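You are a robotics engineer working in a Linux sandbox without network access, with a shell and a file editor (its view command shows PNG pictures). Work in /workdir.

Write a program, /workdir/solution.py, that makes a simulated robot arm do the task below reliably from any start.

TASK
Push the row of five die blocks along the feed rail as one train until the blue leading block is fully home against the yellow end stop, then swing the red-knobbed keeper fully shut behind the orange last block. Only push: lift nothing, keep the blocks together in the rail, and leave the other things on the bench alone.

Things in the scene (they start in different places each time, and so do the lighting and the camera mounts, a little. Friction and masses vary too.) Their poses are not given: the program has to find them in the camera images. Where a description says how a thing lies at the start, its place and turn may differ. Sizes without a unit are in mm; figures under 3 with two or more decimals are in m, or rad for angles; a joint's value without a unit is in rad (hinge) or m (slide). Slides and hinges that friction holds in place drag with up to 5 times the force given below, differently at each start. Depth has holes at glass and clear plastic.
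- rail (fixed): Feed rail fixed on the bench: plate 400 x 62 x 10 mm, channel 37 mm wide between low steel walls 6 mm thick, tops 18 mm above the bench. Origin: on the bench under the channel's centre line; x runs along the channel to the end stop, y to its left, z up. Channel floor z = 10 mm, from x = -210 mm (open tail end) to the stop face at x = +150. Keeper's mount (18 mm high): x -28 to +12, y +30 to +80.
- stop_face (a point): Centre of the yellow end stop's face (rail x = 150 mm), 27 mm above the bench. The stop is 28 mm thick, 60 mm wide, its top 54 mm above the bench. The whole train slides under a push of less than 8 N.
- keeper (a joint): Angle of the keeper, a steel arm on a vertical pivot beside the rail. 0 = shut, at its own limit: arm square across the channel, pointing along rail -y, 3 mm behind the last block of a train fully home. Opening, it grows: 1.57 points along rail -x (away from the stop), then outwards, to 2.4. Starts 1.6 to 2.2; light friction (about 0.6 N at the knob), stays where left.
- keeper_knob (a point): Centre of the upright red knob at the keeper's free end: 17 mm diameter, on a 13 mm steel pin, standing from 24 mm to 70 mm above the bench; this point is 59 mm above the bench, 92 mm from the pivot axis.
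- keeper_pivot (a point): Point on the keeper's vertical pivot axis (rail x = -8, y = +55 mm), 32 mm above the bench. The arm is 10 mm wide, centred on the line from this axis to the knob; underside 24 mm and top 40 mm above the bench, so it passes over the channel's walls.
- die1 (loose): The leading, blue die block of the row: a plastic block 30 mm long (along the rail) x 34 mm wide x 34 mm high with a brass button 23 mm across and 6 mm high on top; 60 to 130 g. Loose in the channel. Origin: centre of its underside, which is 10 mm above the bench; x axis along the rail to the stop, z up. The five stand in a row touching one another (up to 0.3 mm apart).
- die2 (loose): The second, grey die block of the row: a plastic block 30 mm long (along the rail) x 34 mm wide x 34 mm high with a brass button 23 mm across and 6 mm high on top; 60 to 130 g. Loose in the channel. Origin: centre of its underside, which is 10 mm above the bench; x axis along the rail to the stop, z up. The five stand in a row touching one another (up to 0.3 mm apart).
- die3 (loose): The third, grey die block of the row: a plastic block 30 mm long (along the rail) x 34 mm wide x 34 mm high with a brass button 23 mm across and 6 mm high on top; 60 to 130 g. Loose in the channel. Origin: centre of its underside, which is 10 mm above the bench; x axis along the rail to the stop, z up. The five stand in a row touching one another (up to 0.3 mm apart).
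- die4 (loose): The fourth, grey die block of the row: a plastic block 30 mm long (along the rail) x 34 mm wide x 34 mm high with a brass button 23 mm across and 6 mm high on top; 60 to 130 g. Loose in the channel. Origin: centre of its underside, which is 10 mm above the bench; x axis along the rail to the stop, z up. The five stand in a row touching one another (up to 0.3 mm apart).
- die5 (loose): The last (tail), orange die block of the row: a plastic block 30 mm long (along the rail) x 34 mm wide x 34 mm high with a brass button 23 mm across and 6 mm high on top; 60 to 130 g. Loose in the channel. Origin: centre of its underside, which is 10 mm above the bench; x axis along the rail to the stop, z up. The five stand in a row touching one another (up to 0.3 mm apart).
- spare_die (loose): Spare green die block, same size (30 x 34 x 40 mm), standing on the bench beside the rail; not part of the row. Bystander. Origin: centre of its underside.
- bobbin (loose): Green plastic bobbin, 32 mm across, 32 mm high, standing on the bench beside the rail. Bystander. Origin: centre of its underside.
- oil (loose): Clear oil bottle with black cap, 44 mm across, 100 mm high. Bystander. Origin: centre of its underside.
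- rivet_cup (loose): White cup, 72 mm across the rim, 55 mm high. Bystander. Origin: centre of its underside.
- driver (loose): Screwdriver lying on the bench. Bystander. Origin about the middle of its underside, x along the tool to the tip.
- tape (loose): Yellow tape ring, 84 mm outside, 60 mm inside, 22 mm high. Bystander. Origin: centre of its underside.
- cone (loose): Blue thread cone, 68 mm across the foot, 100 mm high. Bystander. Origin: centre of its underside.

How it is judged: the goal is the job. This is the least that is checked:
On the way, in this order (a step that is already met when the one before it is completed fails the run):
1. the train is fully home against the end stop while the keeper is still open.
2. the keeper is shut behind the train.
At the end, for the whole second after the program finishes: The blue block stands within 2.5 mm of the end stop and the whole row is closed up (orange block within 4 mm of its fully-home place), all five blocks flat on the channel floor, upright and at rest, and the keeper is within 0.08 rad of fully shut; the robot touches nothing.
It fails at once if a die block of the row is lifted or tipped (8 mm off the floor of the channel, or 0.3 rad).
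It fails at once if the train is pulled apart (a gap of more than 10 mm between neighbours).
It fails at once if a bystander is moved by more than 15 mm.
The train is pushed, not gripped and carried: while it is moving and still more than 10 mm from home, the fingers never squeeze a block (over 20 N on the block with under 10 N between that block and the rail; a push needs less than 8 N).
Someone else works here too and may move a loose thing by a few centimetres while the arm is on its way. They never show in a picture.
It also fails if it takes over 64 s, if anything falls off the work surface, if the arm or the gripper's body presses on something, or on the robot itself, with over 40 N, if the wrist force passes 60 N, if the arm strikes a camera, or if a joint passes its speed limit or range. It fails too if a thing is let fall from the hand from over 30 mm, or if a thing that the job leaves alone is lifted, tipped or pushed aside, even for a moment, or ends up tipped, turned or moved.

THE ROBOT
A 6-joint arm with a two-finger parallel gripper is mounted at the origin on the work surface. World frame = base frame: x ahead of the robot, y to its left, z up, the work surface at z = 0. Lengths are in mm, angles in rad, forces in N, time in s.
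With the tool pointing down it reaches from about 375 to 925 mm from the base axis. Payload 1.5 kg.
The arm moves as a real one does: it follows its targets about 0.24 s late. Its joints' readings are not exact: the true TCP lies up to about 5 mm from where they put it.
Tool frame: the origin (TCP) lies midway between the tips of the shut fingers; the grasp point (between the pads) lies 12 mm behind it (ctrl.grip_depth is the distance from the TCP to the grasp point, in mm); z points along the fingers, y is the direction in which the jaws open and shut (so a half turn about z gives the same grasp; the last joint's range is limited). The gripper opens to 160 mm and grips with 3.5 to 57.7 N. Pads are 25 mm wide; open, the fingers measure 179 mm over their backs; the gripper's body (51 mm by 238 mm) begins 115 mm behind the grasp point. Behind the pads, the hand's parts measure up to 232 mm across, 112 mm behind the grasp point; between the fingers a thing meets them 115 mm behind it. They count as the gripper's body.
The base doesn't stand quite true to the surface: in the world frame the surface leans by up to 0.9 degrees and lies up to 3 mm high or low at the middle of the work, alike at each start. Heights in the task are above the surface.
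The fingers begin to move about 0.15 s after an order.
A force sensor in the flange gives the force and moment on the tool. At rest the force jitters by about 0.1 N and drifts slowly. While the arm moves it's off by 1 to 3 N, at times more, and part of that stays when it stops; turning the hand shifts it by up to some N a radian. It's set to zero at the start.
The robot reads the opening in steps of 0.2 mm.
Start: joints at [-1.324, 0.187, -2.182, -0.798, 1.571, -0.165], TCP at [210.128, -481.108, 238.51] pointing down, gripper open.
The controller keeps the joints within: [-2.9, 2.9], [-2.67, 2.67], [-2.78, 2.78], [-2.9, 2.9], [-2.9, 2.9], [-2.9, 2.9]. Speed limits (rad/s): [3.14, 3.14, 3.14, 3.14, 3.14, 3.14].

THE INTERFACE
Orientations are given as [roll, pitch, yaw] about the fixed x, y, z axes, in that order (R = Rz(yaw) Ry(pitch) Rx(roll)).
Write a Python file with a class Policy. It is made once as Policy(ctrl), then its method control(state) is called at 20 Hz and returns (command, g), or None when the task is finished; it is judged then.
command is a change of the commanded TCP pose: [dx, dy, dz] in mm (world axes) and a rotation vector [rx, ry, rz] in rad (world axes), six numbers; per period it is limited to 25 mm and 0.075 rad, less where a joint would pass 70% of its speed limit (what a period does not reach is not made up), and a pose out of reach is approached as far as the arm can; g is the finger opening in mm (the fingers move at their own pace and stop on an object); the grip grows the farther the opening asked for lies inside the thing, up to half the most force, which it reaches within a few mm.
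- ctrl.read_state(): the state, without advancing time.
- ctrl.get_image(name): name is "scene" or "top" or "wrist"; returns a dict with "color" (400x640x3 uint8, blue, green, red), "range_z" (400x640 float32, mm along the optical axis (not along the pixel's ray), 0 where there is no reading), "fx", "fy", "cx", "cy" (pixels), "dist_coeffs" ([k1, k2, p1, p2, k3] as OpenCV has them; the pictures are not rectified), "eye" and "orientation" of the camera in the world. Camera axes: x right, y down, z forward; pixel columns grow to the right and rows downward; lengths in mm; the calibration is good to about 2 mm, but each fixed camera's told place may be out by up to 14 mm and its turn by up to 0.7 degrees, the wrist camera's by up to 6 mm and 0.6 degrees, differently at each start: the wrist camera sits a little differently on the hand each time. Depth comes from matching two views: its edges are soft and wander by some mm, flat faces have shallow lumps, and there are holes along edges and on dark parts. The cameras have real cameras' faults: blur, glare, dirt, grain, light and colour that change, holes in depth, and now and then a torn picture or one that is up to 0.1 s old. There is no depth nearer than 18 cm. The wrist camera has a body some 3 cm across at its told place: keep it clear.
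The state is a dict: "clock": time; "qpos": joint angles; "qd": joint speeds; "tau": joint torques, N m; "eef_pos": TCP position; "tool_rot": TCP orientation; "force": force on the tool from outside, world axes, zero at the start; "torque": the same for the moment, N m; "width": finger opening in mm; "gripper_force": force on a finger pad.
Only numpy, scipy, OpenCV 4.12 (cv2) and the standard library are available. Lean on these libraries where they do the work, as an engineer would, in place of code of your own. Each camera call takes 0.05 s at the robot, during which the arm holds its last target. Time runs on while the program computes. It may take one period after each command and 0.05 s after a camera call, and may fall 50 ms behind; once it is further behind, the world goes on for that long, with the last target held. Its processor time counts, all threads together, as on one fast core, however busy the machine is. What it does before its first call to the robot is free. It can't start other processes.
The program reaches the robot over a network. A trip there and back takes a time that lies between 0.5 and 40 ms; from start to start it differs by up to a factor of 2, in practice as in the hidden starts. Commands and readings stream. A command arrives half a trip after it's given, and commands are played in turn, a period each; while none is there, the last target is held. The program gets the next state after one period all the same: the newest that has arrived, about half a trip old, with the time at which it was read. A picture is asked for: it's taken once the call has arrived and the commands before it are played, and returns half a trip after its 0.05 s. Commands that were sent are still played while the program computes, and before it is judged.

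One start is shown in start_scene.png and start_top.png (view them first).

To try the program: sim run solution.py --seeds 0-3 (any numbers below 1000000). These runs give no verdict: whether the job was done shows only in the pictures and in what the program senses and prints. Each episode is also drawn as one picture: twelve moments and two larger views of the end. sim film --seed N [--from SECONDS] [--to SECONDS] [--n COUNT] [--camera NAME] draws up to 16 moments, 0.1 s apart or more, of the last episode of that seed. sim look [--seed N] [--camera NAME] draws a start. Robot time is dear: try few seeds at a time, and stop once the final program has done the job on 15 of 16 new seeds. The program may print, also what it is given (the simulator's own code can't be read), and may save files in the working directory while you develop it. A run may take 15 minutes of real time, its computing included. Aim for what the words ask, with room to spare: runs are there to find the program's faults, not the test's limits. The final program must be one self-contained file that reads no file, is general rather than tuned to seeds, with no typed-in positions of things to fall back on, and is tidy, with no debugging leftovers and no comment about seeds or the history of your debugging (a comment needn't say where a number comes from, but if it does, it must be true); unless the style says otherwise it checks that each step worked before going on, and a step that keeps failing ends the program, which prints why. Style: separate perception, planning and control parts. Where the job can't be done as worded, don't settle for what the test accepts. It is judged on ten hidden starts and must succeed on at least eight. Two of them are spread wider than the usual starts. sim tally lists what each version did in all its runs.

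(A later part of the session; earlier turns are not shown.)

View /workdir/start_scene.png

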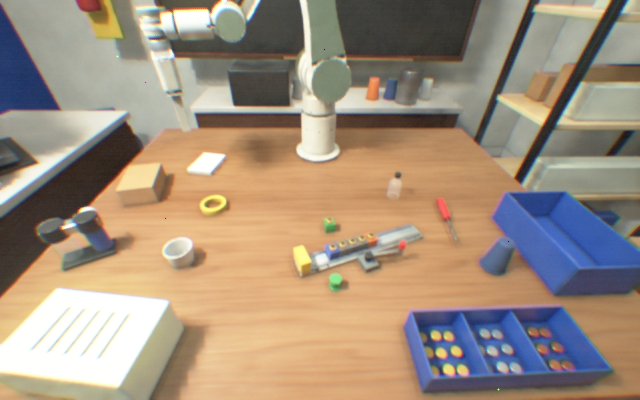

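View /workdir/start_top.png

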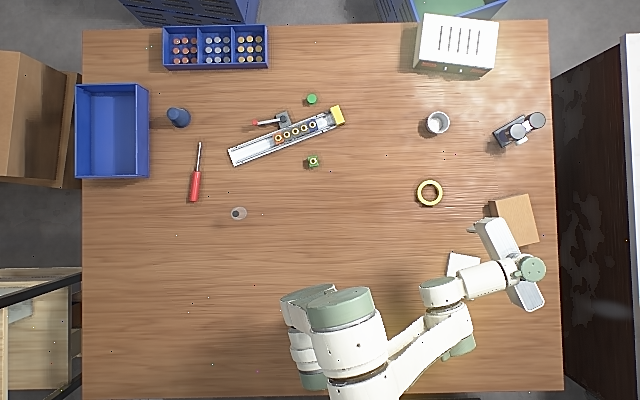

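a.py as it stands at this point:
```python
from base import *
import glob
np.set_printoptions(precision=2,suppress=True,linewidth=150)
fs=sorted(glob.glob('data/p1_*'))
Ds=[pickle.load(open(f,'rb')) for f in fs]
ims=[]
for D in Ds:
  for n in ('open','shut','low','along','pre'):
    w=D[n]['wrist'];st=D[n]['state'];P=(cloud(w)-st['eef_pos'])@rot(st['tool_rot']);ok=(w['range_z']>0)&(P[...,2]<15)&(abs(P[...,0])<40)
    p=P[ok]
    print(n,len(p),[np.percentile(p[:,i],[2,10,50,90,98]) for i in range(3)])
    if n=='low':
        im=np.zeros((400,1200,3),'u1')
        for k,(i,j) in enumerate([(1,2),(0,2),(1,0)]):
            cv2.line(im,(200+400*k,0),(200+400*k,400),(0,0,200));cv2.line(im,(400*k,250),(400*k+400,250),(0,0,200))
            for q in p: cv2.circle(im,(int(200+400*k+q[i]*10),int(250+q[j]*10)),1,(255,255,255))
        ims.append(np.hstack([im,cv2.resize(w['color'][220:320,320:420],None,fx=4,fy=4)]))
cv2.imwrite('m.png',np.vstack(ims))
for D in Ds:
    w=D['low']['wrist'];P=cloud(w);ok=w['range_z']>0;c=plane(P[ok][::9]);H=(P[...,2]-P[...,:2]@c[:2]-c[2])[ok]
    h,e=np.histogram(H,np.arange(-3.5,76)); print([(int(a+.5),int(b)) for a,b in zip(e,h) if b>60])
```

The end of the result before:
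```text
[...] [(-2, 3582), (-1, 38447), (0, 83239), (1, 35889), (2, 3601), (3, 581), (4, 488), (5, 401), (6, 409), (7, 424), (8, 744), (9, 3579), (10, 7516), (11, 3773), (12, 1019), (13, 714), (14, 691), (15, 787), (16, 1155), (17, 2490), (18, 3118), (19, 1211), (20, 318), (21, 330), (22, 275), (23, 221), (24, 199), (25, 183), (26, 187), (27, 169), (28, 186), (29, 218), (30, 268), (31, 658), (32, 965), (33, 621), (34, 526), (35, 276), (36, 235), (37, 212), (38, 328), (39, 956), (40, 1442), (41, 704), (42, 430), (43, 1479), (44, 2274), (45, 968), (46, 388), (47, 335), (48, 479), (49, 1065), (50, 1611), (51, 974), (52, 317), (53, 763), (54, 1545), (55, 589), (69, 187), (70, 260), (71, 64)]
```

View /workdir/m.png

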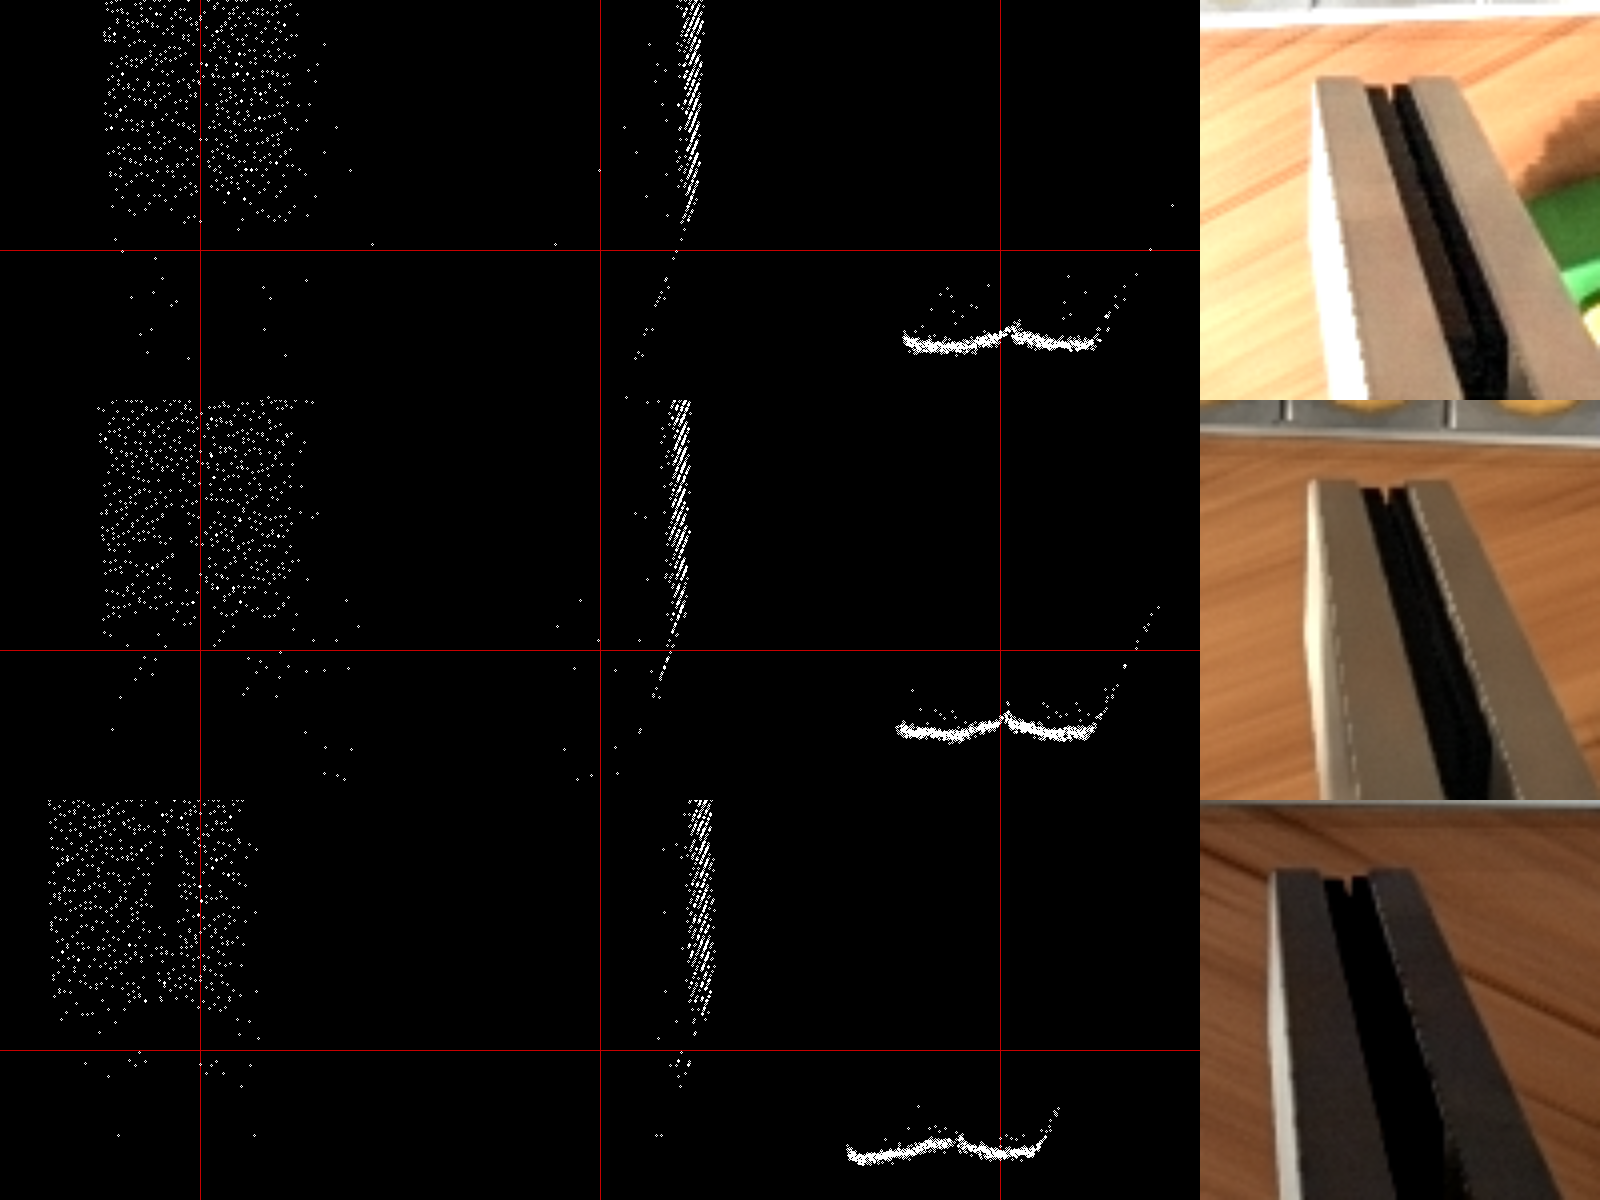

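```bash
cd /workdir; cat > solution.py <<'E'
"""Push the train of die blocks home along the feed rail, then shut the keeper.

Perception: the top camera finds the rail roughly; the wrist camera's depth is
    then fitted with a solid model of rail, train and keeper. The fingertips,
    seen in the same depth picture, correct the wrist camera's mount.
Planning: hand poses and paths, laid out in the rail's frame.
Control: smooth moves watched by the force sensor. The shut fingers push with
    their flat back; each push ends on touch and is then checked by camera.

Lengths are in mm, angles in rad, forces in N, times in s.
"""
from dataclasses import dataclass
from functools import partial

import cv2
import numpy as np
from scipy.optimize import least_squares
from scipy.spatial import cKDTree
from scipy.spatial.transform import Rotation

cv2.setNumThreads(1)

# Shapes in the rail's frame. A box is (x from, x to, y from, y to, top).
PLATE = (-210, 190, -31, 31, 10)
WALLS = ((-210, 150, 18.5, 24.5, 18), (-210, 150, -24.5, -18.5, 18))
STOP = (150, 178, -30, 30, 54)
MOUNT = (-28, 12, 30, 80, 18)
BLOCKS, BLOCK_LENGTH, BLOCK_WIDTH, BLOCK_TOP = 5, 30, 34, 44
TRAIN_LENGTH = BLOCKS * BLOCK_LENGTH
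HOME_TAIL = STOP[0] - TRAIN_LENGTH
BUTTON_RADIUS, BUTTON_TOP = 11.5, 50
PIVOT = np.array([-8.0, 55.0])
KEEPER_LENGTH, KEEPER_WIDTH, KEEPER_UNDERSIDE, KEEPER_TOP = 92, 10, 24, 40
KNOB_RADIUS, KNOB_TOP = 8.5, 70

# Half sizes of the shut fingers, along tool x and tool y.
FINGER_HALF_WIDTH, FINGER_HALF_THICKNESS = 12.5, 9.5


class StepFailed(Exception):
    """A step did not work; the message says why."""


# ---------------------------------------------------------------- perception

@dataclass
class Frame:
    """A right-handed frame: its axes (as columns) and origin in the world."""
    axes: np.ndarray
    origin: np.ndarray

    @classmethod
    def from_euler(cls, angles, origin):
        return cls(Rotation.from_euler("xyz", angles).as_matrix(), np.array(origin, float))

    @property
    def yaw(self):
        return np.arctan2(self.axes[1, 0], self.axes[0, 0])

    def to_world(self, points):
        return np.asarray(points) @ self.axes.T + self.origin

    def to_local(self, points):
        return (points - self.origin) @ self.axes

    def moved(self, x, y, yaw):
        """This frame, shifted and turned within its own xy plane."""
        turn = Rotation.from_euler("z", yaw).as_matrix()
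        return Frame(self.axes @ turn, self.to_world([x, y, 0.0]))


@dataclass
class View:
    """What one look at the rail has measured."""
    rail: Frame
    tail: float           # rail x of the orange block's back
    nose: float           # rail x of the blue block's front
    keeper: float         # keeper angle
    clutter: np.ndarray   # points of other things, in the rail's frame


def point_cloud(images):
    """World points from the median depth of several pictures taken at rest."""
    depths = np.sort([image["range_z"] for image in images], axis=0)
    holes = (depths <= 0).sum(axis=0)
    middle = np.minimum((len(images) + holes) // 2, len(images) - 1)
    depth = np.take_along_axis(depths, middle[None], axis=0)[0]
    steady = np.abs(depth - cv2.medianBlur(depth, 3)) < 0.015 * depth
    rows, cols = np.nonzero(steady)
    image = images[-1]
    lens = np.array([[image["fx"], 0, image["cx"]], [0, image["fy"], image["cy"]], [0, 0, 1]])
    pixels = np.column_stack([cols, rows]).astype(np.float32)[:, None]
    if len(pixels) < depth.size // 4:
        raise StepFailed("the camera gives hardly any depth")
    rays = cv2.undistortPoints(pixels, lens, np.asarray(image["dist_coeffs"], float))[:, 0]
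    points = np.column_stack([rays, np.ones(len(rays))]) * depth[rows, cols, None]
    return Frame.from_euler(image["orientation"], image["eye"]).to_world(points)


def fit_bench(points):
    """A frame lying in the bench's surface, with the world's heading."""
    points = points[np.abs(points[:, 2]) < 60][::11]
    design = np.column_stack([points[:, :2], np.ones(len(points))])
    plane = np.array([0, 0, np.median(points[:, 2])])
    for band in (25, 12, 6, 4, 3):
        near = np.abs(design @ plane - points[:, 2]) < band
        plane = np.linalg.lstsq(design[near], points[near, 2], rcond=None)[0]
    return Frame.from_euler([np.arctan(plane[1]), -np.arctan(plane[0]), 0], [0, 0, plane[2]])


def laid_on(bench, frame):
    """The frame, dropped onto the bench's surface."""
    x, y, _ = bench.to_local(frame.origin)
    return bench.moved(x, y, frame.yaw)


def mount_error(points, tool):
    """How far the wrist camera misplaces things, judged by the shut fingertips."""
    local = tool.to_local(points)
    local = local[(np.abs(local - [FINGER_HALF_WIDTH, 0, -10]) < [14, 22, 22]).all(axis=1)]
    if len(local) > 150:
        face = np.median(local[:, 0])
        local = local[np.abs(local[:, 0] - face) < 1.5]
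        left, right = np.percentile(local[:, 1], [2, 98])
        if abs(right - left - 2 * FINGER_HALF_THICKNESS) < 5:
            tip = np.percentile(local[:, 2], 99)
            return np.array([face - FINGER_HALF_WIDTH, (left + right) / 2, tip])
    return None


def box_distance(points, box):
    """Signed distance to an upright box that stands on the bench."""
    x0, x1, y0, y1, top = box
    x, y, z = points.T
    return _solid_distance(np.maximum(x0 - x, x - x1), np.maximum(y0 - y, y - y1), z - top)


def post_distance(points, centre, radius, top):
    """Signed distance to an upright cylinder."""
    x, y, z = points.T
    return _solid_distance(np.hypot(x - centre[0], y - centre[1]) - radius, z - top)


def _solid_distance(*excess):
    excess = np.array(excess)
    return np.linalg.norm(np.maximum(excess, 0), axis=0) + np.minimum(excess.max(axis=0), 0)


def rail_distance(points):
    parts = [box_distance(points, box) for box in (PLATE, *WALLS, STOP, MOUNT)]
    return np.min([points[:, 2], *parts], axis=0)


def train_distance(points, tail, nose, side=0.0):
    centres = np.linspace(tail + BLOCK_LENGTH / 2, nose - BLOCK_LENGTH / 2, BLOCKS)
    body = (tail, nose, side - BLOCK_WIDTH / 2, side + BLOCK_WIDTH / 2, BLOCK_TOP)
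    buttons = [post_distance(points, (x, side), BUTTON_RADIUS, BUTTON_TOP) for x in centres]
    return np.min([box_distance(points, body), *buttons], axis=0)


def keeper_distance(points, angle):
    local = Frame.from_euler([0, 0, -np.pi / 2 - angle], [*PIVOT, 0]).to_local(points)
    arm = (0, KEEPER_LENGTH, -KEEPER_WIDTH / 2, KEEPER_WIDTH / 2, KEEPER_TOP)
    knob = post_distance(local, (KEEPER_LENGTH, 0), KNOB_RADIUS, KNOB_TOP)
    return np.minimum(box_distance(local, arm), knob)


def thinned(points, count):
    return points[np.random.default_rng(0).permutation(len(points))[:count]]


def robust_fit(distances, start, scales=(1.0,)):
    """The parameters that bring most points onto a surface, ignoring the rest."""
    for scale in scales:
        start = least_squares(distances, start, loss="cauchy", f_scale=scale,
                              x_scale="jac", ftol=1e-4, max_nfev=25).x
    return start


def search_rail(points, frame, x_range, y_range, yaws):
    """Place the rail roughly, by correlating its relief with a height map."""
    cell, half = 5.0, 46
    margin = half * cell
    edges = [np.arange(low - margin, high + margin, cell) for low, high in (x_range, y_range)]
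    x, y, z = frame.to_local(points).T
    low_enough = z < 110
    x, y, z = x[low_enough], y[low_enough], np.clip(z[low_enough], -10, KNOB_TOP)
    total, count = (cv2.GaussianBlur(np.histogram2d(x, y, edges, weights=w)[0], (0, 0), 0.7)
                    for w in (z, None))
    heights = (total / (count + 1e-3)).astype(np.float32)

    u, v = np.mgrid[-half:half + 1, -half:half + 1] * cell
    best = (-1.0, frame)
    for yaw in yaws:
        x, y = u * np.cos(yaw) + v * np.sin(yaw), v * np.cos(yaw) - u * np.sin(yaw)
        relief = np.zeros(x.shape, np.float32)
        for x0, x1, y0, y1, top in (PLATE, *WALLS, MOUNT, STOP):
            relief[(x > x0) & (x < x1) & (y > y0) & (y < y1)] = top
        # The train may stand anywhere in the channel, so it is drawn smeared out.
        channel = np.abs(y) < BLOCK_WIDTH / 2
        relief[channel] += np.interp(x[channel], [-170, -60, 70, 150], [0, 25, 25, 0])
        mask = (x > PLATE[0] - 15) & (x < PLATE[1] + 10) & (np.abs(y) < PLATE[3] + 20)
        relief = (relief - relief[mask].mean()) * mask
        correlate = partial(cv2.matchTemplate, method=cv2.TM_CCORR)
        window, area = mask.astype(np.float32), mask.sum()
        spread = correlate(heights ** 2, window) - correlate(heights, window) ** 2 / area
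        # The added variance keeps bare bench from scoring on its noise.
        scores = correlate(heights, relief) / np.linalg.norm(relief) / np.sqrt(spread + 25 * area)
        i, j = np.unravel_index(scores.argmax(), scores.shape)
        if scores[i, j] > best[0]:
            centre = edges[0][i + half] + cell / 2, edges[1][j + half] + cell / 2
            best = (scores[i, j], frame.moved(*centre, yaw))
    if best[0] < 0.55:
        raise StepFailed(f"no rail in view (best match {best[0]:.2f})")
    return best[1]


def find_rail_from_above(points):
    """Search all of the bench that the arm can reach."""
    x_range, y_range = (300, 925), (-550, 550)
    ahead = (points[:, 0] > x_range[0]) & (np.abs(points[:, 1]) < y_range[1])
    return search_rail(points, fit_bench(points[ahead]), x_range, y_range,
                       np.radians(np.arange(0, 360, 4)))


def find_rail_near(points, guess):
    return search_rail(points, laid_on(fit_bench(points), guess), (-60, 60), (-60, 60),
                       np.radians(np.arange(-10, 11, 2)))


def fit_rail(points, guess):
    rail = laid_on(fit_bench(points), guess)
    x, y, z = rail.to_local(points).T
    by_rail = (np.abs(y) < PLATE[3] + 10) & (x > PLATE[0] - 10) & (x < PLATE[1] + 10)
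    by_mount = (x > MOUNT[0] - 10) & (x < MOUNT[1] + 10) & (y > 0) & (y < MOUNT[3] + 10)
    by_stop = by_rail & (x > STOP[0] - 8) & (z < STOP[4] + 5)
    fixed = thinned(points[((by_rail | by_mount) & (z < MOUNT[4] + 3)) | by_stop], 6000)
    if len(fixed) < 2000:
        raise StepFailed("too little of the rail is in view")
    rail = rail.moved(*robust_fit(lambda p: rail_distance(rail.moved(*p).to_local(fixed)),
                                  np.zeros(3), scales=(4.0, 1.0)))
    local = rail.to_local(fixed)
    on_model = np.abs(rail_distance(local)) < 2
    if on_model.mean() < 0.7 or (on_model & (local[:, 2] > STOP[4] - 3)).sum() < 60:
        raise StepFailed("what is in view does not fit the rail and its stop")
    return rail


def fit_keeper(local):
    """The keeper's angle, from points in the rail's frame."""
    reach = np.linalg.norm(local[:, :2] - PIVOT, axis=1)
    local = thinned(local[(reach > 18) & (reach < KEEPER_LENGTH + 15)
                          & (local[:, 2] > KEEPER_TOP - 4) & (local[:, 2] < KNOB_TOP + 5)], 2500)
    angles = np.arange(-0.1, 2.5, 0.04)
    support = [(np.abs(keeper_distance(local, angle)) < 1.5).sum() for angle in angles]
    if max(support) < 150:
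        raise StepFailed("the keeper is not in view")
    angle = angles[np.argmax(support)]
    local = local[keeper_distance(local, angle) < 5]
    return robust_fit(lambda p: keeper_distance(local, p[0]), [angle])[0]


def fit_train(local, keeper):
    """Rail x of the train's two ends, from points in the rail's frame."""
    x, y, z = local.T
    local = local[(np.abs(y) < BLOCK_WIDTH / 2 - 2) & (x > PLATE[0]) & (x < STOP[0] - 2)
                  & (z < BUTTON_TOP + 5)]
    local = thinned(local[keeper_distance(local, keeper) > 2], 5000)
    tops = local[local[:, 2] > BLOCK_TOP - 2]
    if len(tops) < 400:
        raise StepFailed("the train is not in view")

    def distances(points, tail, nose, side=0.0):
        return np.minimum(train_distance(points, tail, nose, side), points[:, 2] - PLATE[4])

    sample = local[:1200]
    tail = max(np.arange(PLATE[0], HOME_TAIL + 4, 2.0),
               key=lambda t: (np.abs(distances(sample, t, t + TRAIN_LENGTH)) < 2).sum())
    ends = robust_fit(lambda p: distances(local, *p), [tail, tail + TRAIN_LENGTH, 0.0])
    if (np.abs(distances(tops, *ends)) < 2.5).mean() < 0.75:
        raise StepFailed("the blocks do not stand as a level row in the channel")
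    return ends[0], ends[1]


def measure(points, rail):
    """Measure train and keeper on a rail whose pose is known."""
    local = rail.to_local(points)
    keeper = fit_keeper(local)
    tail, nose = fit_train(local, keeper)
    raised = local[(local[:, 2] > MOUNT[4]) & (local[:, 2] < 110)]
    known = np.min([rail_distance(raised), train_distance(raised, tail, nose),
                    keeper_distance(raised, keeper),
                    post_distance(raised, PIVOT, 12, KEEPER_TOP)], axis=0)
    return View(rail, tail, nose, keeper, raised[known > 8])


# ------------------------------------------------------------------ planning
# A hand pose is [x, y, z, yaw, lean] in the world: the tool points down, is
# turned by yaw, and its tip swings towards tool +y by lean.

LOOK_HEIGHT = 170
LOOK_OPEN, LOOK_SHUT = (20, -15), (20, -45)   # keep the keeper clear of the fingers' shadow
HOVER_HEIGHT = KNOB_TOP + 25
TRAIN_PUSH_HEIGHT = 25     # above the walls, low on the block
TRAIN_PUSH_LEAN = 0.05     # the tip leads, so that it is the tip that pushes
TRAIN_STANDOFF = 40        # room for a train that has been shifted since the last look
KNOB_PUSH_HEIGHT = 52      # above the keeper's arm and the small things by the rail
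KNOB_STANDOFF = 14
CREEP_DISTANCE = 7         # feel for the end this far either side of where it should be
WRIST_RANGE = 2.7

NOSE_TOLERANCE, TAIL_TOLERANCE, KEEPER_TOLERANCE = 1.8, 2.5, 0.045


def train_is_home(view):
    return view.nose > STOP[0] - NOSE_TOLERANCE and view.tail > HOME_TAIL - TAIL_TOLERANCE


def keeper_is_shut(view):
    return view.keeper < KEEPER_TOLERANCE


def hand_pose(rail, xy, height, heading=0.0, lean=0.0):
    """The pose in which the fingers' back faces along `heading`, in the rail's frame."""
    yaw = np.angle(np.exp(1j * (rail.yaw + np.pi / 2)))
    return np.array([*rail.to_world([*xy, height]), yaw + heading, lean])


def train_push_pose(rail, x, height=TRAIN_PUSH_HEIGHT):
    """The pose that puts the fingers' back at rail x, on the channel's centre line."""
    return hand_pose(rail, (x - FINGER_HALF_THICKNESS, 0), height, lean=TRAIN_PUSH_LEAN)


def keeper_direction(angle):
    return np.array([-np.sin(angle), -np.cos(angle)])


def knob_push_pose(rail, half_turn, angle, gap=0.0, height=KNOB_PUSH_HEIGHT):
    """The pose that puts the fingers' back `gap` behind the knob, square to its path."""
    behind = (KNOB_RADIUS + FINGER_HALF_THICKNESS + gap) * keeper_direction(angle + np.pi / 2)
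    xy = PIVOT + KEEPER_LENGTH * keeper_direction(angle) + behind
    return hand_pose(rail, xy, height, heading=half_turn - angle)


def wrist_allows(poses, state, pose_now):
    """Whether the last joint stays in range: it follows bearing minus yaw."""
    x, y, _, yaw, _ = np.array([pose_now, *poses]).T
    turn = np.arctan2(y, x) - yaw
    return np.abs(state["qpos"][5] + turn[1:] - turn[0]).max() < WRIST_RANGE


def plan_knob_push(view, state, pose_now):
    """Choose which finger's back pushes the knob; returns the poses as a function."""
    for half_turn in (0.0, np.pi):
        pose_at = partial(knob_push_pose, view.rail, half_turn)
        if wrist_allows([pose_at(view.keeper), pose_at(0.0)], state, pose_now):
            return pose_at
    raise StepFailed("the wrist cannot follow the keeper's swing")


def require_clear(view, path, radius, height, what):
    """Fail if something higher than `height` stands within `radius` of the xy path."""
    tall = view.clutter[view.clutter[:, 2] > height, :2]
    if (cKDTree(path).query(tall)[0] < radius).sum() > 60:
        raise StepFailed(f"something stands in the way of {what}")


def check_train_path(view):
    xs = np.arange(view.tail - TRAIN_STANDOFF - FINGER_HALF_THICKNESS, STOP[0] - 15, 5.0)
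    require_clear(view, np.column_stack([xs, 0 * xs]), 20, TRAIN_PUSH_HEIGHT - 5, "the train")


def check_keeper_path(view, pose_at):
    angles = np.linspace(0, view.keeper, 40)
    swept = [PIVOT + r * keeper_direction(a) for a in angles for r in range(22, 93, 10)]
    require_clear(view, swept, KNOB_RADIUS, KEEPER_UNDERSIDE, "the keeper")
    poses = np.array([pose_at(view.keeper, KNOB_STANDOFF), *map(pose_at, angles)])
    require_clear(view, view.rail.to_local(poses[:, :3])[:, :2], 20, KNOB_PUSH_HEIGHT - 5,
                  "the fingers")


# ------------------------------------------------------------------- control

PERIOD = 0.05
TRAVEL_SPEED, DESCENT_SPEED, PUSH_SPEED, CREEP_SPEED = 300, 55, 45, 4   # mean, mm/s
TURN_SPEED = 0.95                                                       # mean, rad/s
BUMP_FORCE, JAM_FORCE, SEAT_FORCE = 8, 18, 7
ATTEMPTS = 3
TIME_LIMIT = 62


class Arm:
    """Moves of the hand, as generators that yield one command a period."""

    def __init__(self, state):
        self.state = state
        self.pose = np.array([*state["eef_pos"], state["tool_rot"][2], 0.0])
        self._adopt_reading()

    def _adopt_reading(self):
        self._sent = (self.state["eef_pos"], Rotation.from_euler("xyz", self.state["tool_rot"]))

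    def _step(self, pose):
        position, rotation = pose[:3], Rotation.from_euler("xyz", [np.pi + pose[4], 0, pose[3]])
        command = np.r_[position - self._sent[0], (rotation * self._sent[1].inv()).as_rotvec()]
        self.pose, self._sent = pose, (position, rotation)
        self.state = yield command, 0.0

    def hold(self, seconds):
        for _ in range(round(seconds / PERIOD)):
            yield from self._step(self.pose)

    def settle(self):
        """Come to rest in free air; the reading then tells what is really commanded."""
        yield from self.hold(0.4)
        for _ in range(20):
            before = self.state["eef_pos"]
            yield from self._step(self.pose)
            if np.linalg.norm(self.state["eef_pos"] - before) < 0.1 and self.state["width"] < 2:
                break
        self._adopt_reading()

    def _back_to_reading(self):
        """Give up the lead that the command has over the arm."""
        yield from self._step(np.r_[self.state["eef_pos"], self.pose[3:]])

    def follow(self, path, seconds, force_limit=JAM_FORCE):
        """Run along path(0..1) with soft ends; fails if the force changes too much."""
        unloaded = self.state["force"]
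        steps = int(np.ceil(max(seconds, 0.3) / PERIOD))
        for t in np.linspace(0, 1, steps + 1)[1:]:
            yield from self._step(path(t * t * (3 - 2 * t)))
            force = np.linalg.norm(self.state["force"] - unloaded)
            if force > force_limit:
                yield from self._back_to_reading()
                raise StepFailed(f"the hand met {force:.0f} N on its way")

    def move(self, goal, speed=TRAVEL_SPEED, force_limit=JAM_FORCE):
        start, way = self.pose, goal - self.pose
        seconds = max(np.linalg.norm(way[:3]) / speed, abs(way[3]) / TURN_SPEED)
        yield from self.follow(lambda s: start + s * way, seconds, force_limit)

    def rise(self, z):
        goal = np.r_[self.pose[:2], max(z, self.pose[2]), self.pose[3:]]
        yield from self.move(goal, TRAVEL_SPEED / 2, force_limit=np.inf)

    def press(self, goal):
        """Creep towards the goal until something firm resists, then let go of it."""
        yield from self.hold(0.35)
        start, way = self.pose, goal - self.pose
        length = np.linalg.norm(way[:3])
        sliding = self.state["force"]
        for s in np.linspace(0, 1, int(length / CREEP_SPEED / PERIOD)):
            yield from self._step(start + s * way)
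            if (sliding - self.state["force"]) @ way[:3] / length > SEAT_FORCE:
                yield from self._back_to_reading()
                break
        yield from self.move(self.pose - way * CREEP_DISTANCE / length, PUSH_SPEED, np.inf)


class Policy:
    """The job, step by step: look, act, look again."""

    def __init__(self, ctrl):
        self.ctrl = ctrl
        self.arm = None
        self.rail = None
        self.camera_error = np.zeros(3)
        self.job = None

    def control(self, state):
        try:
            if self.job is None:
                self.arm = Arm(state)
                self.job = self.run()
                return next(self.job)
            if state["clock"] > TIME_LIMIT:
                raise StepFailed("out of time")
            return self.job.send(state)
        except StopIteration:
            print("Done: the train is home and the keeper is shut.")
        except StepFailed as failure:
            print(f"Stopped: {failure}")
        return None

    def run(self):
        view = yield from self.find_rail()
        view = yield from self.achieve("pushing the train home", view, train_is_home,
                                       self.push_train, LOOK_OPEN)
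        view = yield from self.achieve("shutting the keeper", view, keeper_is_shut,
                                       self.shut_keeper, LOOK_SHUT)
        if not train_is_home(view):
            raise StepFailed("the keeper is shut, but the train is no longer home")

    def achieve(self, name, view, is_done, action, viewpoint):
        """Act and look, until the look shows that the step is done."""
        for _ in range(ATTEMPTS):
            try:
                yield from action(view)
            except StepFailed as failure:
                print(f"While {name}: {failure}")
            view = yield from self.survey(viewpoint)
            print(f"After {name}: {STOP[0] - view.nose:.1f} mm from the stop, tail "
                  f"{HOME_TAIL - view.tail:.1f} mm from home, keeper at {view.keeper:.3f} rad")
            if is_done(view):
                return view
        raise StepFailed(f"{name} failed {ATTEMPTS} times")

    # Looking

    def capture(self, camera):
        return point_cloud([self.ctrl.get_image(camera) for _ in range(3)])

    def wrist_points(self):
        """The wrist camera's points, placed true relative to the fingertips."""
        yield from self.arm.settle()
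        tool = Frame.from_euler(self.arm.state["tool_rot"], self.arm.state["eef_pos"])
        points = self.capture("wrist")
        error = mount_error(points, tool)
        if error is not None:
            self.camera_error = error
        return points - tool.axes @ self.camera_error

    def find_rail(self):
        for attempt in range(1, ATTEMPTS + 1):
            try:
                self.rail = find_rail_from_above(self.capture("top"))
                break
            except StepFailed:
                if attempt == ATTEMPTS:
                    raise
        if not wrist_allows([hand_pose(self.rail, LOOK_OPEN, 0)], self.arm.state, self.arm.pose):
            raise StepFailed("the wrist cannot turn square to the rail")
        return (yield from self.survey(LOOK_OPEN, rough=True))

    def survey(self, viewpoint, rough=False):
        """Measure everything from above the rail; if that fails, try from a little aside."""
        if not rough:
            yield from self.arm.rise(hand_pose(self.rail, viewpoint, HOVER_HEIGHT)[2])
        for shift in ((0, 0), (25, 15), (-15, -20)):
            yield from self.arm.move(hand_pose(self.rail, np.add(viewpoint, shift), LOOK_HEIGHT))
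            try:
                points = yield from self.wrist_points()
                self.rail = fit_rail(points, find_rail_near(points, self.rail) if rough else self.rail)
                return measure(points, self.rail)
            except StepFailed as failure:
                print(f"While looking: {failure}")
        raise StepFailed("the rail, train and keeper could not be measured")

    # Pushing

    def push_train(self, view):
        pose_at = partial(train_push_pose, view.rail)
        check_train_path(view)
        tail = view.tail
        for _ in range(ATTEMPTS):
            start = tail - TRAIN_STANDOFF
            yield from self.arm.move(pose_at(start, HOVER_HEIGHT))
            points = yield from self.wrist_points()
            tail, _ = fit_train(view.rail.to_local(points), view.keeper)
            if tail > start + TRAIN_STANDOFF / 2:
                break
        else:
            raise StepFailed("the train keeps being moved")
        yield from self.arm.move(pose_at(start), DESCENT_SPEED, BUMP_FORCE)
        yield from self.arm.move(pose_at(HOME_TAIL - CREEP_DISTANCE), PUSH_SPEED)
        yield from self.arm.press(pose_at(HOME_TAIL + CREEP_DISTANCE))

    def shut_keeper(self, view):
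        pose_at = plan_knob_push(view, self.arm.state, self.arm.pose)
        check_keeper_path(view, pose_at)
        nearly_shut = min(CREEP_DISTANCE / KEEPER_LENGTH, view.keeper)
        swing = view.keeper - nearly_shut
        yield from self.arm.move(pose_at(view.keeper, KNOB_STANDOFF, HOVER_HEIGHT))
        yield from self.arm.settle()
        yield from self.arm.move(pose_at(view.keeper, KNOB_STANDOFF), DESCENT_SPEED, BUMP_FORCE)
        yield from self.arm.move(pose_at(view.keeper), PUSH_SPEED / 2)
        yield from self.arm.follow(lambda s: pose_at(view.keeper - s * swing),
                                   swing * KEEPER_LENGTH / PUSH_SPEED)
        yield from self.arm.press(pose_at(0.0, -CREEP_DISTANCE))
E
cat > a.py <<'E'
from solution import *
import pickle,glob,time
np.set_printoptions(precision=2,suppress=True,linewidth=150)
for f in sorted(glob.glob('data/p1_*')):
    D=pickle.load(open(f,'rb'));t=time.time()
    r0=find_rail_from_above(point_cloud([D['start']['top']]));print('top',r0.origin,r0.yaw,time.time()-t)
    for n in ('shut','low'):
        t=time.time();st=D[n]['state'];P=point_cloud([D[n]['wrist']]*3);tool=Frame.from_euler(st['tool_rot'],st['eef_pos'])
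        e=mount_error(P,tool);P=P-tool.axes@e;t1=time.time()
        r1=find_rail_near(P,r0);t2=time.time();r=fit_rail(P,r1);t3=time.time();v=measure(P,r)
        print(n,e,r1.origin,round(r1.yaw,3),r.origin,round(r.yaw,4),np.array([v.tail,v.nose,v.nose-v.tail,v.keeper]),len(v.clutter),np.diff([t,t1,t2,t3,time.time()]))
    for k in range(4):
        g=r.moved(*(np.random.uniform(-1,1,3)*[8,6,.03]));q=fit_rail(P,g);print('  ',r.to_local(q.origin),round(q.yaw-r.yaw,4))
    l=D['log'];print(np.array([[s['clock'],*(s['eef_pos']-p)] for s,p in l[55:85:2]]).T)
E
python3 a.py
```

```text
top [502.47   2.5    7.74] -2.094321770180435 0.27551937103271484
shut [-3.4   0.14 -2.9 ] [496.74  -2.65  -1.91] -2.094 [499.17   2.1   -1.82] -2.0636 [-65.48  85.4  150.89   2.07] 1612 [0.05 0.04 0.04 0.05]
low [-3.13 -0.   -3.67] [496.77  -2.64  -3.2 ] -2.094 [498.74   1.86  -3.11] -2.0643 [-65.45  85.95 151.4    2.07] 2797 [0.04 0.04 0.04 0.05]
   [-0.1   0.05  0.  ] 0.0006
   [-0.04  0.03  0.  ] 0.0006
   [-0.02  0.01 -0.  ] 0.0002
   [0.1  0.04 0.  ] 0.0004
[[  3.23   3.33   3.43   3.53   3.63   3.73   3.83   4.     4.1    4.2    4.3    4.4    4.5    4.6    4.7 ]
 [ -4.92  -2.09  -0.78  -0.18   0.14   0.28   0.35   0.4    0.41   0.43   0.43   0.43   0.43   0.43   0.44]
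 [-11.41  -6.45  -4.17  -3.27  -2.88  -2.65  -2.48  -2.31  -2.25  -2.22  -2.2   -2.19  -2.19  -2.19  -2.19]
 [  5.79   4.84   4.39   4.26   4.22   4.17   4.13   4.08   4.07   4.06   4.06   4.06   4.06   4.06   4.06]]
top [522.38 -27.5    8.08] -1.9545577832276868 0.26920437812805176
shut [-4.6  -0.43 -1.83] [502.53 -43.71  -2.38] -1.989 [508.67 -39.68  -2.3 ] -1.9961 [-76.15  75.17 151.32   1.95] 2138 [0.04 0.04 0.04 0.05]
low [-4.33 -0.34 -2.54] [502.55 -43.71  -3.48] -1.989 [508.48 -38.97  -3.4 ] -1.9958 [-76.13  75.41 151.54   1.95] 3297 [0.04 0.04 0.04 0.05]
   [-0.09  0.05  0.  ] -0.0003
   [-0.03  0.    0.  ] -0.0004
   [-0.05  0.02 -0.  ] -0.0
   [-0.07 -0.01  0.  ] -0.0002
[[ 3.23  3.33  3.42  3.52  3.62  3.73  3.89  3.99  4.09  4.19  4.29  4.39  4.49  4.59  4.69]
 [-2.45 -0.95 -0.27  0.07  0.24  0.32  0.39  0.41  0.42  0.43  0.43  0.43  0.43  0.43  0.43]
 [-6.36 -4.14 -3.27 -2.88 -2.66 -2.49 -2.31 -2.25 -2.22 -2.2  -2.2  -2.19 -2.19 -2.19 -2.19]
 [ 4.8   4.37  4.25  4.22  4.18  4.13  4.09  4.07  4.07  4.06  4.06  4.06  4.06  4.06  4.06]]
top [607.43  42.5   -5.82] -1.1168403109275267 0.26645994186401367
shut [-2.53 -5.68 -3.42] [621.55   7.68  -0.07] -1.152 [618.57  16.13  -0.08] -1.132 [-94.91  56.51 151.42   1.78] 3453 [0.04 0.04 0.04 0.05]
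low [-2.27 -5.59 -4.01] [619.37  12.18  -1.08] -1.152 [618.63  16.19  -1.08] -1.131 [-94.44  56.82 151.26   1.78] 3953 [0.04 0.04 0.04 0.05]
   [ 0.   -0.05 -0.  ] -0.0005
   [-0.03 -0.05  0.  ] -0.0009
   [ 0.02 -0.03  0.  ] -0.0003
   [ 0.02 -0.1   0.  ] -0.0005
[[  3.22   3.32   3.42   3.52   3.62   3.72   3.82   3.92   4.02   4.12   4.22   4.32   4.48   4.58   4.68]
 [-25.59 -21.82 -17.52 -12.83  -7.88  -3.74  -1.52  -0.55  -0.07   0.17   0.29   0.35   0.4    0.42   0.42]
 [-35.22 -30.04 -24.75 -19.02 -12.78  -7.49  -4.66  -3.47  -2.97  -2.7   -2.52  -2.4   -2.27  -2.23  -2.22]
 [  8.55   7.69   6.88   6.09   5.23   4.54   4.22   4.13   4.16   4.17   4.14   4.11   4.07   4.07   4.06]]
```

```bash
cd /workdir; cat > dbg_tail.py <<'E'

import pickle, time
_P=Policy
class Policy(_P):
    def __init__(s,ctrl):
        super().__init__(ctrl); s.log=[]; s.caps=[]; s.views=[]
    def capture(s,cam):
        ims=[s.ctrl.get_image(cam) for _ in range(3)]; s.caps.append((cam,ims,s.arm.state)); return point_cloud(ims)
    def survey(s,*a,**k):
        v=yield from super().survey(*a,**k)
        print('  view t=%.1f'%s.arm.state['clock'],v.rail.origin.round(1),'yaw %.1f tail %.1f nose %.1f keeper %.3f'%(np.degrees(v.rail.yaw),v.tail,v.nose,v.keeper),'cam',s.camera_error.round(1))
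        s.views.append((s.arm.state['clock'],v.rail.axes,v.rail.origin,v.tail,v.nose,v.keeper)); return v
    def control(s,st):
        r=super().control(st); s.log.append((st,s.arm.pose.copy()))
        if r is None:
            n='data/run_%d_%d.pkl'%(s.rail.origin[0],s.rail.origin[1]) if s.rail else 'data/run_x.pkl'
            print('  ',n,'q6',np.round([f([l[0]['qpos'][5] for l in s.log]) for f in (min,max)],2))
            pickle.dump((s.log,s.caps,s.views),open(n,'wb'))
        return r
E
cat solution.py dbg_tail.py > dbg.py; sim run dbg.py --seeds 0-1
```

```text
seed 0: ran (29.03 s, 0.77 s of it while the program computed)
  peaks (forces smoothed over 0.04 s; joint_speed as a share of its limit): {'wrist_N': 11.37, 'joint_speed': 0.46}
  printed:
      view t=3.1 [499.1   2.   -1.8] yaw -118.3 tail -65.4 nose 85.8 keeper 2.077 cam [-3.4 -0.1 -3. ]
      view t=13.7 [499.    2.2  -2.8] yaw -118.3 tail 0.4 nose 150.8 keeper 2.080 cam [-3.2 -0.  -3.9]
    After pushing the train home: -0.8 mm from the stop, tail -0.4 mm from home, keeper at 2.080 rad
      view t=27.4 [499.    2.   -2.8] yaw -118.3 tail 0.1 nose 150.8 keeper -0.002 cam [-3.3  0.  -3.8]
    After shutting the keeper: -0.8 mm from the stop, tail -0.1 mm from home, keeper at -0.002 rad
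    Done: the train is home and the keeper is shut.
       data/run_499_1.pkl q6 [-0.17  2.46]
seed 1: ran (29.15 s, 0.82 s of it while the program computed)
  peaks (forces smoothed over 0.04 s; joint_speed as a share of its limit): {'wrist_N': 13.98, 'joint_speed': 0.5}
  printed:
      view t=3.5 [ 6.184e+02  1.620e+01 -4.000e-01] yaw -64.8 tail -94.5 nose 56.6 keeper 1.785 cam [-2.3 -5.9 -3.7]
      view t=14.6 [6.183e+02 1.680e+01 4.000e-01] yaw -64.9 tail 1.1 nose 151.3 keeper 1.788 cam [-2.5 -5.6 -3.1]
    After pushing the train home: -1.3 mm from the stop, tail -1.1 mm from home, keeper at 1.788 rad
      view t=27.5 [ 6.184e+02  1.640e+01 -1.000e-01] yaw -64.9 tail 0.8 nose 151.4 keeper -0.010 cam [-2.4 -5.6 -3.4]
    After shutting the keeper: -1.4 mm from the stop, tail -0.8 mm from home, keeper at -0.010 rad
    Done: the train is home and the keeper is shut.
       data/run_618_16.pkl q6 [-0.62  1.43]
seed 0 drawn, picture: /workdir/pics/film_9_0.png
seed 1 drawn, picture: /workdir/pics/film_9_1.png
2 run
```

View /workdir/pics/film_9_0.png

```bash
cd /workdir; cat > plot.py <<'E'
from solution import *
import pickle,glob,sys,os
fs=sorted(glob.glob('data/run_*'),key=os.path.getmtime)[-int(sys.argv[1]):]
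out=[]
for f in fs:
    log,caps,views=pickle.load(open(f,'rb')); rail=Frame(*views[0][1:3])
    t=np.array([s['clock'] for s,_ in log]);F=np.array([s['force'] for s,_ in log])@rail.axes;P=rail.to_local(np.array([s['eef_pos'] for s,_ in log]))
    im=np.full((330,1700,3),255,'u1')
    for k in range(-15,16,5): cv2.line(im,(0,165-k*10),(1700,165-k*10),(210,210,210))
    for k in range(0,40,2): cv2.putText(im,str(k),(k*50,325),0,.4,(0,0,0))
    for i,c in enumerate([(0,0,255),(0,160,0),(255,0,0)]): cv2.polylines(im,[np.c_[t*50,165-F[:,i]*10].astype('i4')],False,c)
    cv2.polylines(im,[np.c_[t*50,330-P[:,2]].astype('i4')],False,(0,0,0)); cv2.putText(im,f,(5,15),0,.5,(0,0,0))
    out.append(im)
    a=(t<views[1][0])&(P[:,2]<35); b=(t>views[1][0])&(P[:,2]<60)
    i=np.argmax(np.where(a,P[:,0],-999)); j=np.argmax(np.where(b&(P[:,1]<0),P[:,0],-999))
    print(f,'train: furthest back-face x %.1f  peakF %.1f | keeper: over %.1f peakF %.1f'%(P[i,0]+9.5,F[i-25,0]-F[i-8:i+8,0].min(),P[j,0]+26,F[j-25,0]-F[j-8:j+8,0].min()))
    if len(sys.argv)>2:
        for k in (i,j): print(np.c_[t,P,F][k-10:k+6].round(2))
cv2.imwrite('m.png',np.vstack(out))
E
python3 plot.py 2 v
```

View /workdir/m.png

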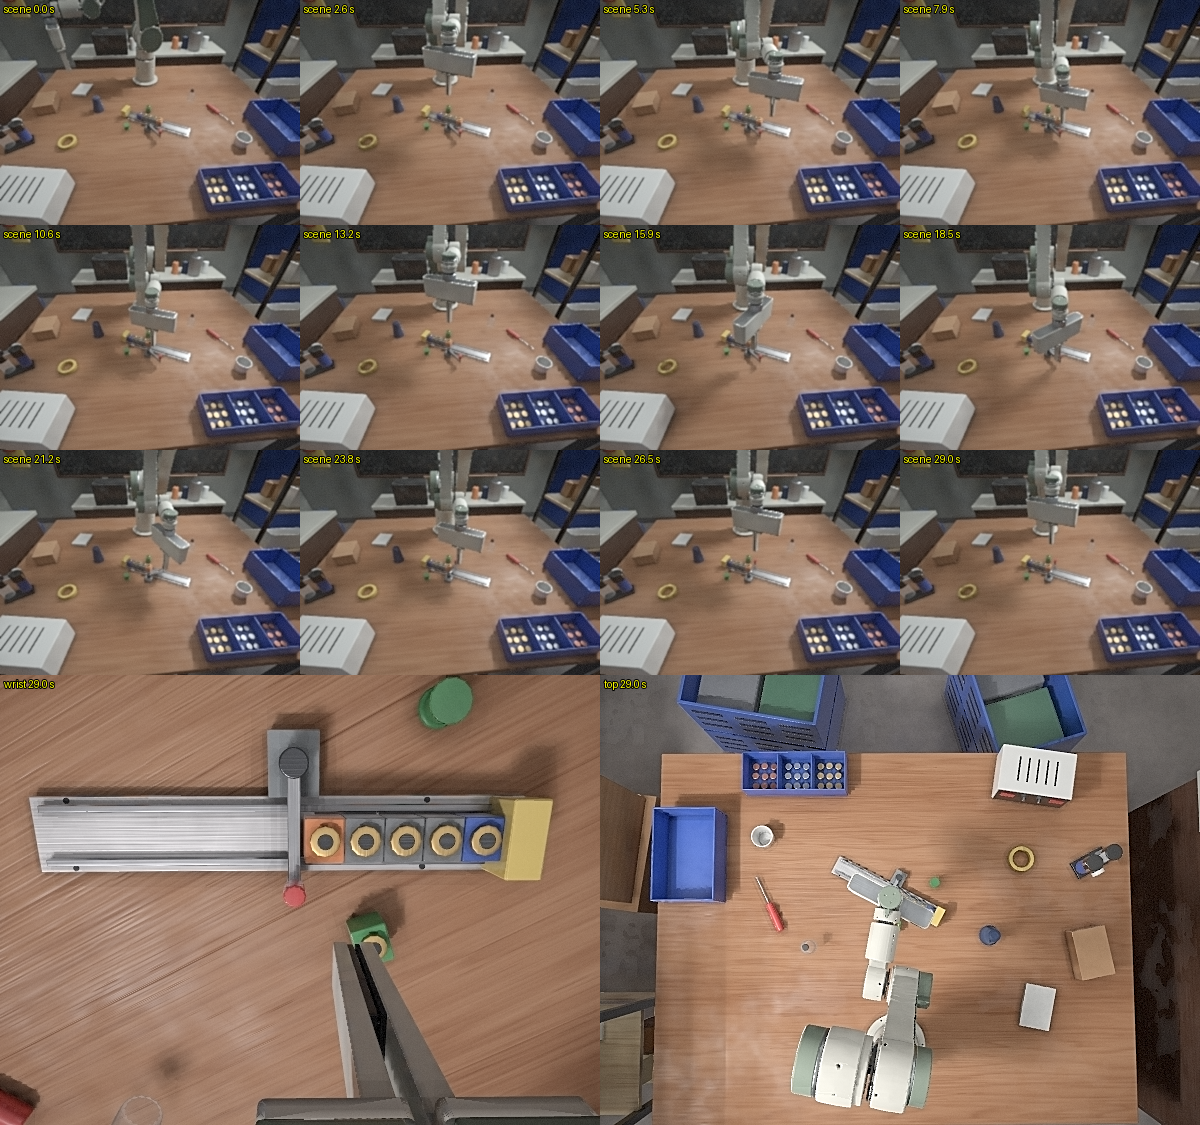

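```text
data/run_618_16.pkl train: furthest back-face x -1.9  peakF 8.8 | keeper: over -0.4 peakF 8.4
[[ 11.72 -11.48  -0.07  24.86  -6.11   2.71   1.51]
 [ 11.78 -11.47  -0.06  24.85  -6.86   2.7    1.94]
 [ 11.82 -11.46  -0.04  24.85  -7.01   2.14   2.4 ]
 [ 11.88 -11.45   0.03  24.85  -7.64   2.18   2.73]
 [ 11.92 -11.44   0.11  24.85  -8.16   2.06   3.24]
 [ 11.98 -11.43   0.18  24.85  -8.93   1.56   3.69]
 [ 12.02 -11.42   0.23  24.85  -9.33   1.5    4.37]
 [ 12.08 -11.42   0.28  24.84 -10.33   1.03   5.11]
 [ 12.12 -11.42   0.32  24.84 -10.54   1.08   5.7 ]
 [ 12.18 -11.41   0.35  24.84 -11.43   0.37   6.23]
 [ 12.22 -11.41   0.39  24.84 -11.8    0.45   7.12]
 [ 12.28 -11.41   0.43  24.84 -12.27   0.32   7.15]
 [ 12.32 -11.42   0.48  24.84 -12.81   0.44   7.7 ]
 [ 12.38 -11.42   0.54  24.85 -13.11  -0.12   7.91]
 [ 12.42 -11.43   0.6   24.85 -13.69  -0.29   8.68]
 [ 12.48 -11.44   0.66  24.85 -14.14  -0.43   9.2 ]]
[[ 25.12 -26.46 -36.09  52.55  -9.3    0.34   3.32]
 [ 25.18 -26.44 -36.09  52.53  -9.89   0.44   4.57]
 [ 25.22 -26.42 -36.11  52.52 -10.66  -0.66   5.12]
 [ 25.28 -26.41 -36.12  52.51 -11.12  -0.67   6.04]
 [ 25.32 -26.4  -36.13  52.5  -11.37  -0.45   6.22]
 [ 25.38 -26.4  -36.11  52.46 -12.17  -1.     5.62]
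 [ 25.42 -26.39 -36.12  52.47 -12.73  -1.17   6.53]
 [ 25.48 -26.38 -36.13  52.44 -13.16  -1.17   7.27]
 [ 25.52 -26.37 -36.14  52.44 -13.37  -1.61   7.46]
 [ 25.58 -26.36 -36.14  52.42 -13.91  -2.17   8.28]
 [ 25.62 -26.36 -36.15  52.43 -13.72  -2.12   8.1 ]
 [ 25.68 -26.37 -36.11  52.36 -13.26  -1.72   7.57]
 [ 25.72 -26.4  -36.06  52.34 -11.83  -0.69   6.5 ]
 [ 25.78 -26.46 -36.04  52.39  -9.41   0.33   4.07]
 [ 25.82 -26.54 -36.01  52.46  -6.56   1.8    1.14]
 [ 25.88 -26.76 -35.76  52.67  -4.57   3.5    0.07]]
data/run_499_1.pkl train: furthest back-face x -1.0  peakF 7.4 | keeper: over 0.0 peakF 7.7
[[ 1.107e+01 -1.056e+01 -1.700e-01  2.488e+01 -1.550e+00 -2.690e+00
   4.600e-01]
 [ 1.112e+01 -1.055e+01 -2.000e-01  2.490e+01 -1.530e+00 -2.790e+00
   2.300e-01]
 [ 1.117e+01 -1.055e+01 -2.200e-01  2.493e+01 -2.150e+00 -2.880e+00
   2.300e-01]
 [ 1.122e+01 -1.054e+01 -2.300e-01  2.497e+01 -2.950e+00 -2.990e+00
  -5.900e-01]
 [ 1.127e+01 -1.053e+01 -2.500e-01  2.501e+01 -3.580e+00 -2.640e+00
   1.000e-02]
 [ 1.132e+01 -1.052e+01 -2.500e-01  2.506e+01 -3.750e+00 -2.700e+00
  -2.800e-01]
 [ 1.137e+01 -1.052e+01 -2.500e-01  2.511e+01 -4.400e+00 -2.940e+00
   6.000e-02]
 [ 1.142e+01 -1.051e+01 -2.500e-01  2.515e+01 -4.560e+00 -2.580e+00
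  -7.000e-02]
 [ 1.147e+01 -1.051e+01 -2.500e-01  2.519e+01 -5.300e+00 -2.940e+00
  -3.300e-01]
 [ 1.152e+01 -1.051e+01 -2.600e-01  2.523e+01 -5.770e+00 -2.670e+00
  -5.000e-02]
 [ 1.157e+01 -1.050e+01 -2.600e-01  2.527e+01 -6.260e+00 -2.640e+00
  -7.000e-02]
 [ 1.162e+01 -1.050e+01 -2.700e-01  2.532e+01 -6.330e+00 -2.810e+00
  -2.600e-01]
 [ 1.167e+01 -1.051e+01 -2.600e-01  2.532e+01 -6.030e+00 -2.630e+00
   3.000e-02]
 [ 1.172e+01 -1.051e+01 -2.900e-01  2.531e+01 -5.950e+00 -2.470e+00
  -1.600e-01]
 [ 1.177e+01 -1.052e+01 -3.500e-01  2.524e+01 -4.340e+00 -2.150e+00
  -1.000e-01]
 [ 1.182e+01 -1.056e+01 -4.900e-01  2.496e+01 -2.980e+00 -2.030e+00
  -3.900e-01]]
[[ 25.03 -26.11 -36.29  51.56  -2.3   -2.73  -0.9 ]
 [ 25.08 -26.09 -36.3   51.58  -2.87  -2.71  -1.91]
 [ 25.13 -26.07 -36.32  51.6   -3.68  -2.06  -2.33]
 [ 25.18 -26.05 -36.34  51.62  -4.13  -1.79  -3.  ]
 [ 25.23 -26.04 -36.35  51.64  -4.58  -1.15  -3.53]
 [ 25.28 -26.03 -36.37  51.66  -4.98  -1.18  -3.7 ]
 [ 25.33 -26.02 -36.38  51.67  -5.97  -1.3   -4.62]
 [ 25.38 -26.01 -36.4   51.69  -6.32  -0.78  -5.19]
 [ 25.43 -26.01 -36.41  51.7   -6.87  -0.46  -5.01]
 [ 25.48 -26.   -36.43  51.72  -7.23  -0.38  -5.53]
 [ 25.53 -26.   -36.44  51.74  -7.49  -0.28  -5.68]
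 [ 25.58 -26.   -36.44  51.74  -7.69   0.14  -6.29]
 [ 25.63 -26.   -36.45  51.71  -6.68  -0.16  -4.89]
 [ 25.68 -26.02 -36.42  51.62  -5.08  -1.6   -2.59]
 [ 25.73 -26.06 -36.37  51.54  -2.89  -2.8    0.42]
 [ 25.78 -26.1  -36.29  51.44  -1.06  -3.82   2.06]]
```

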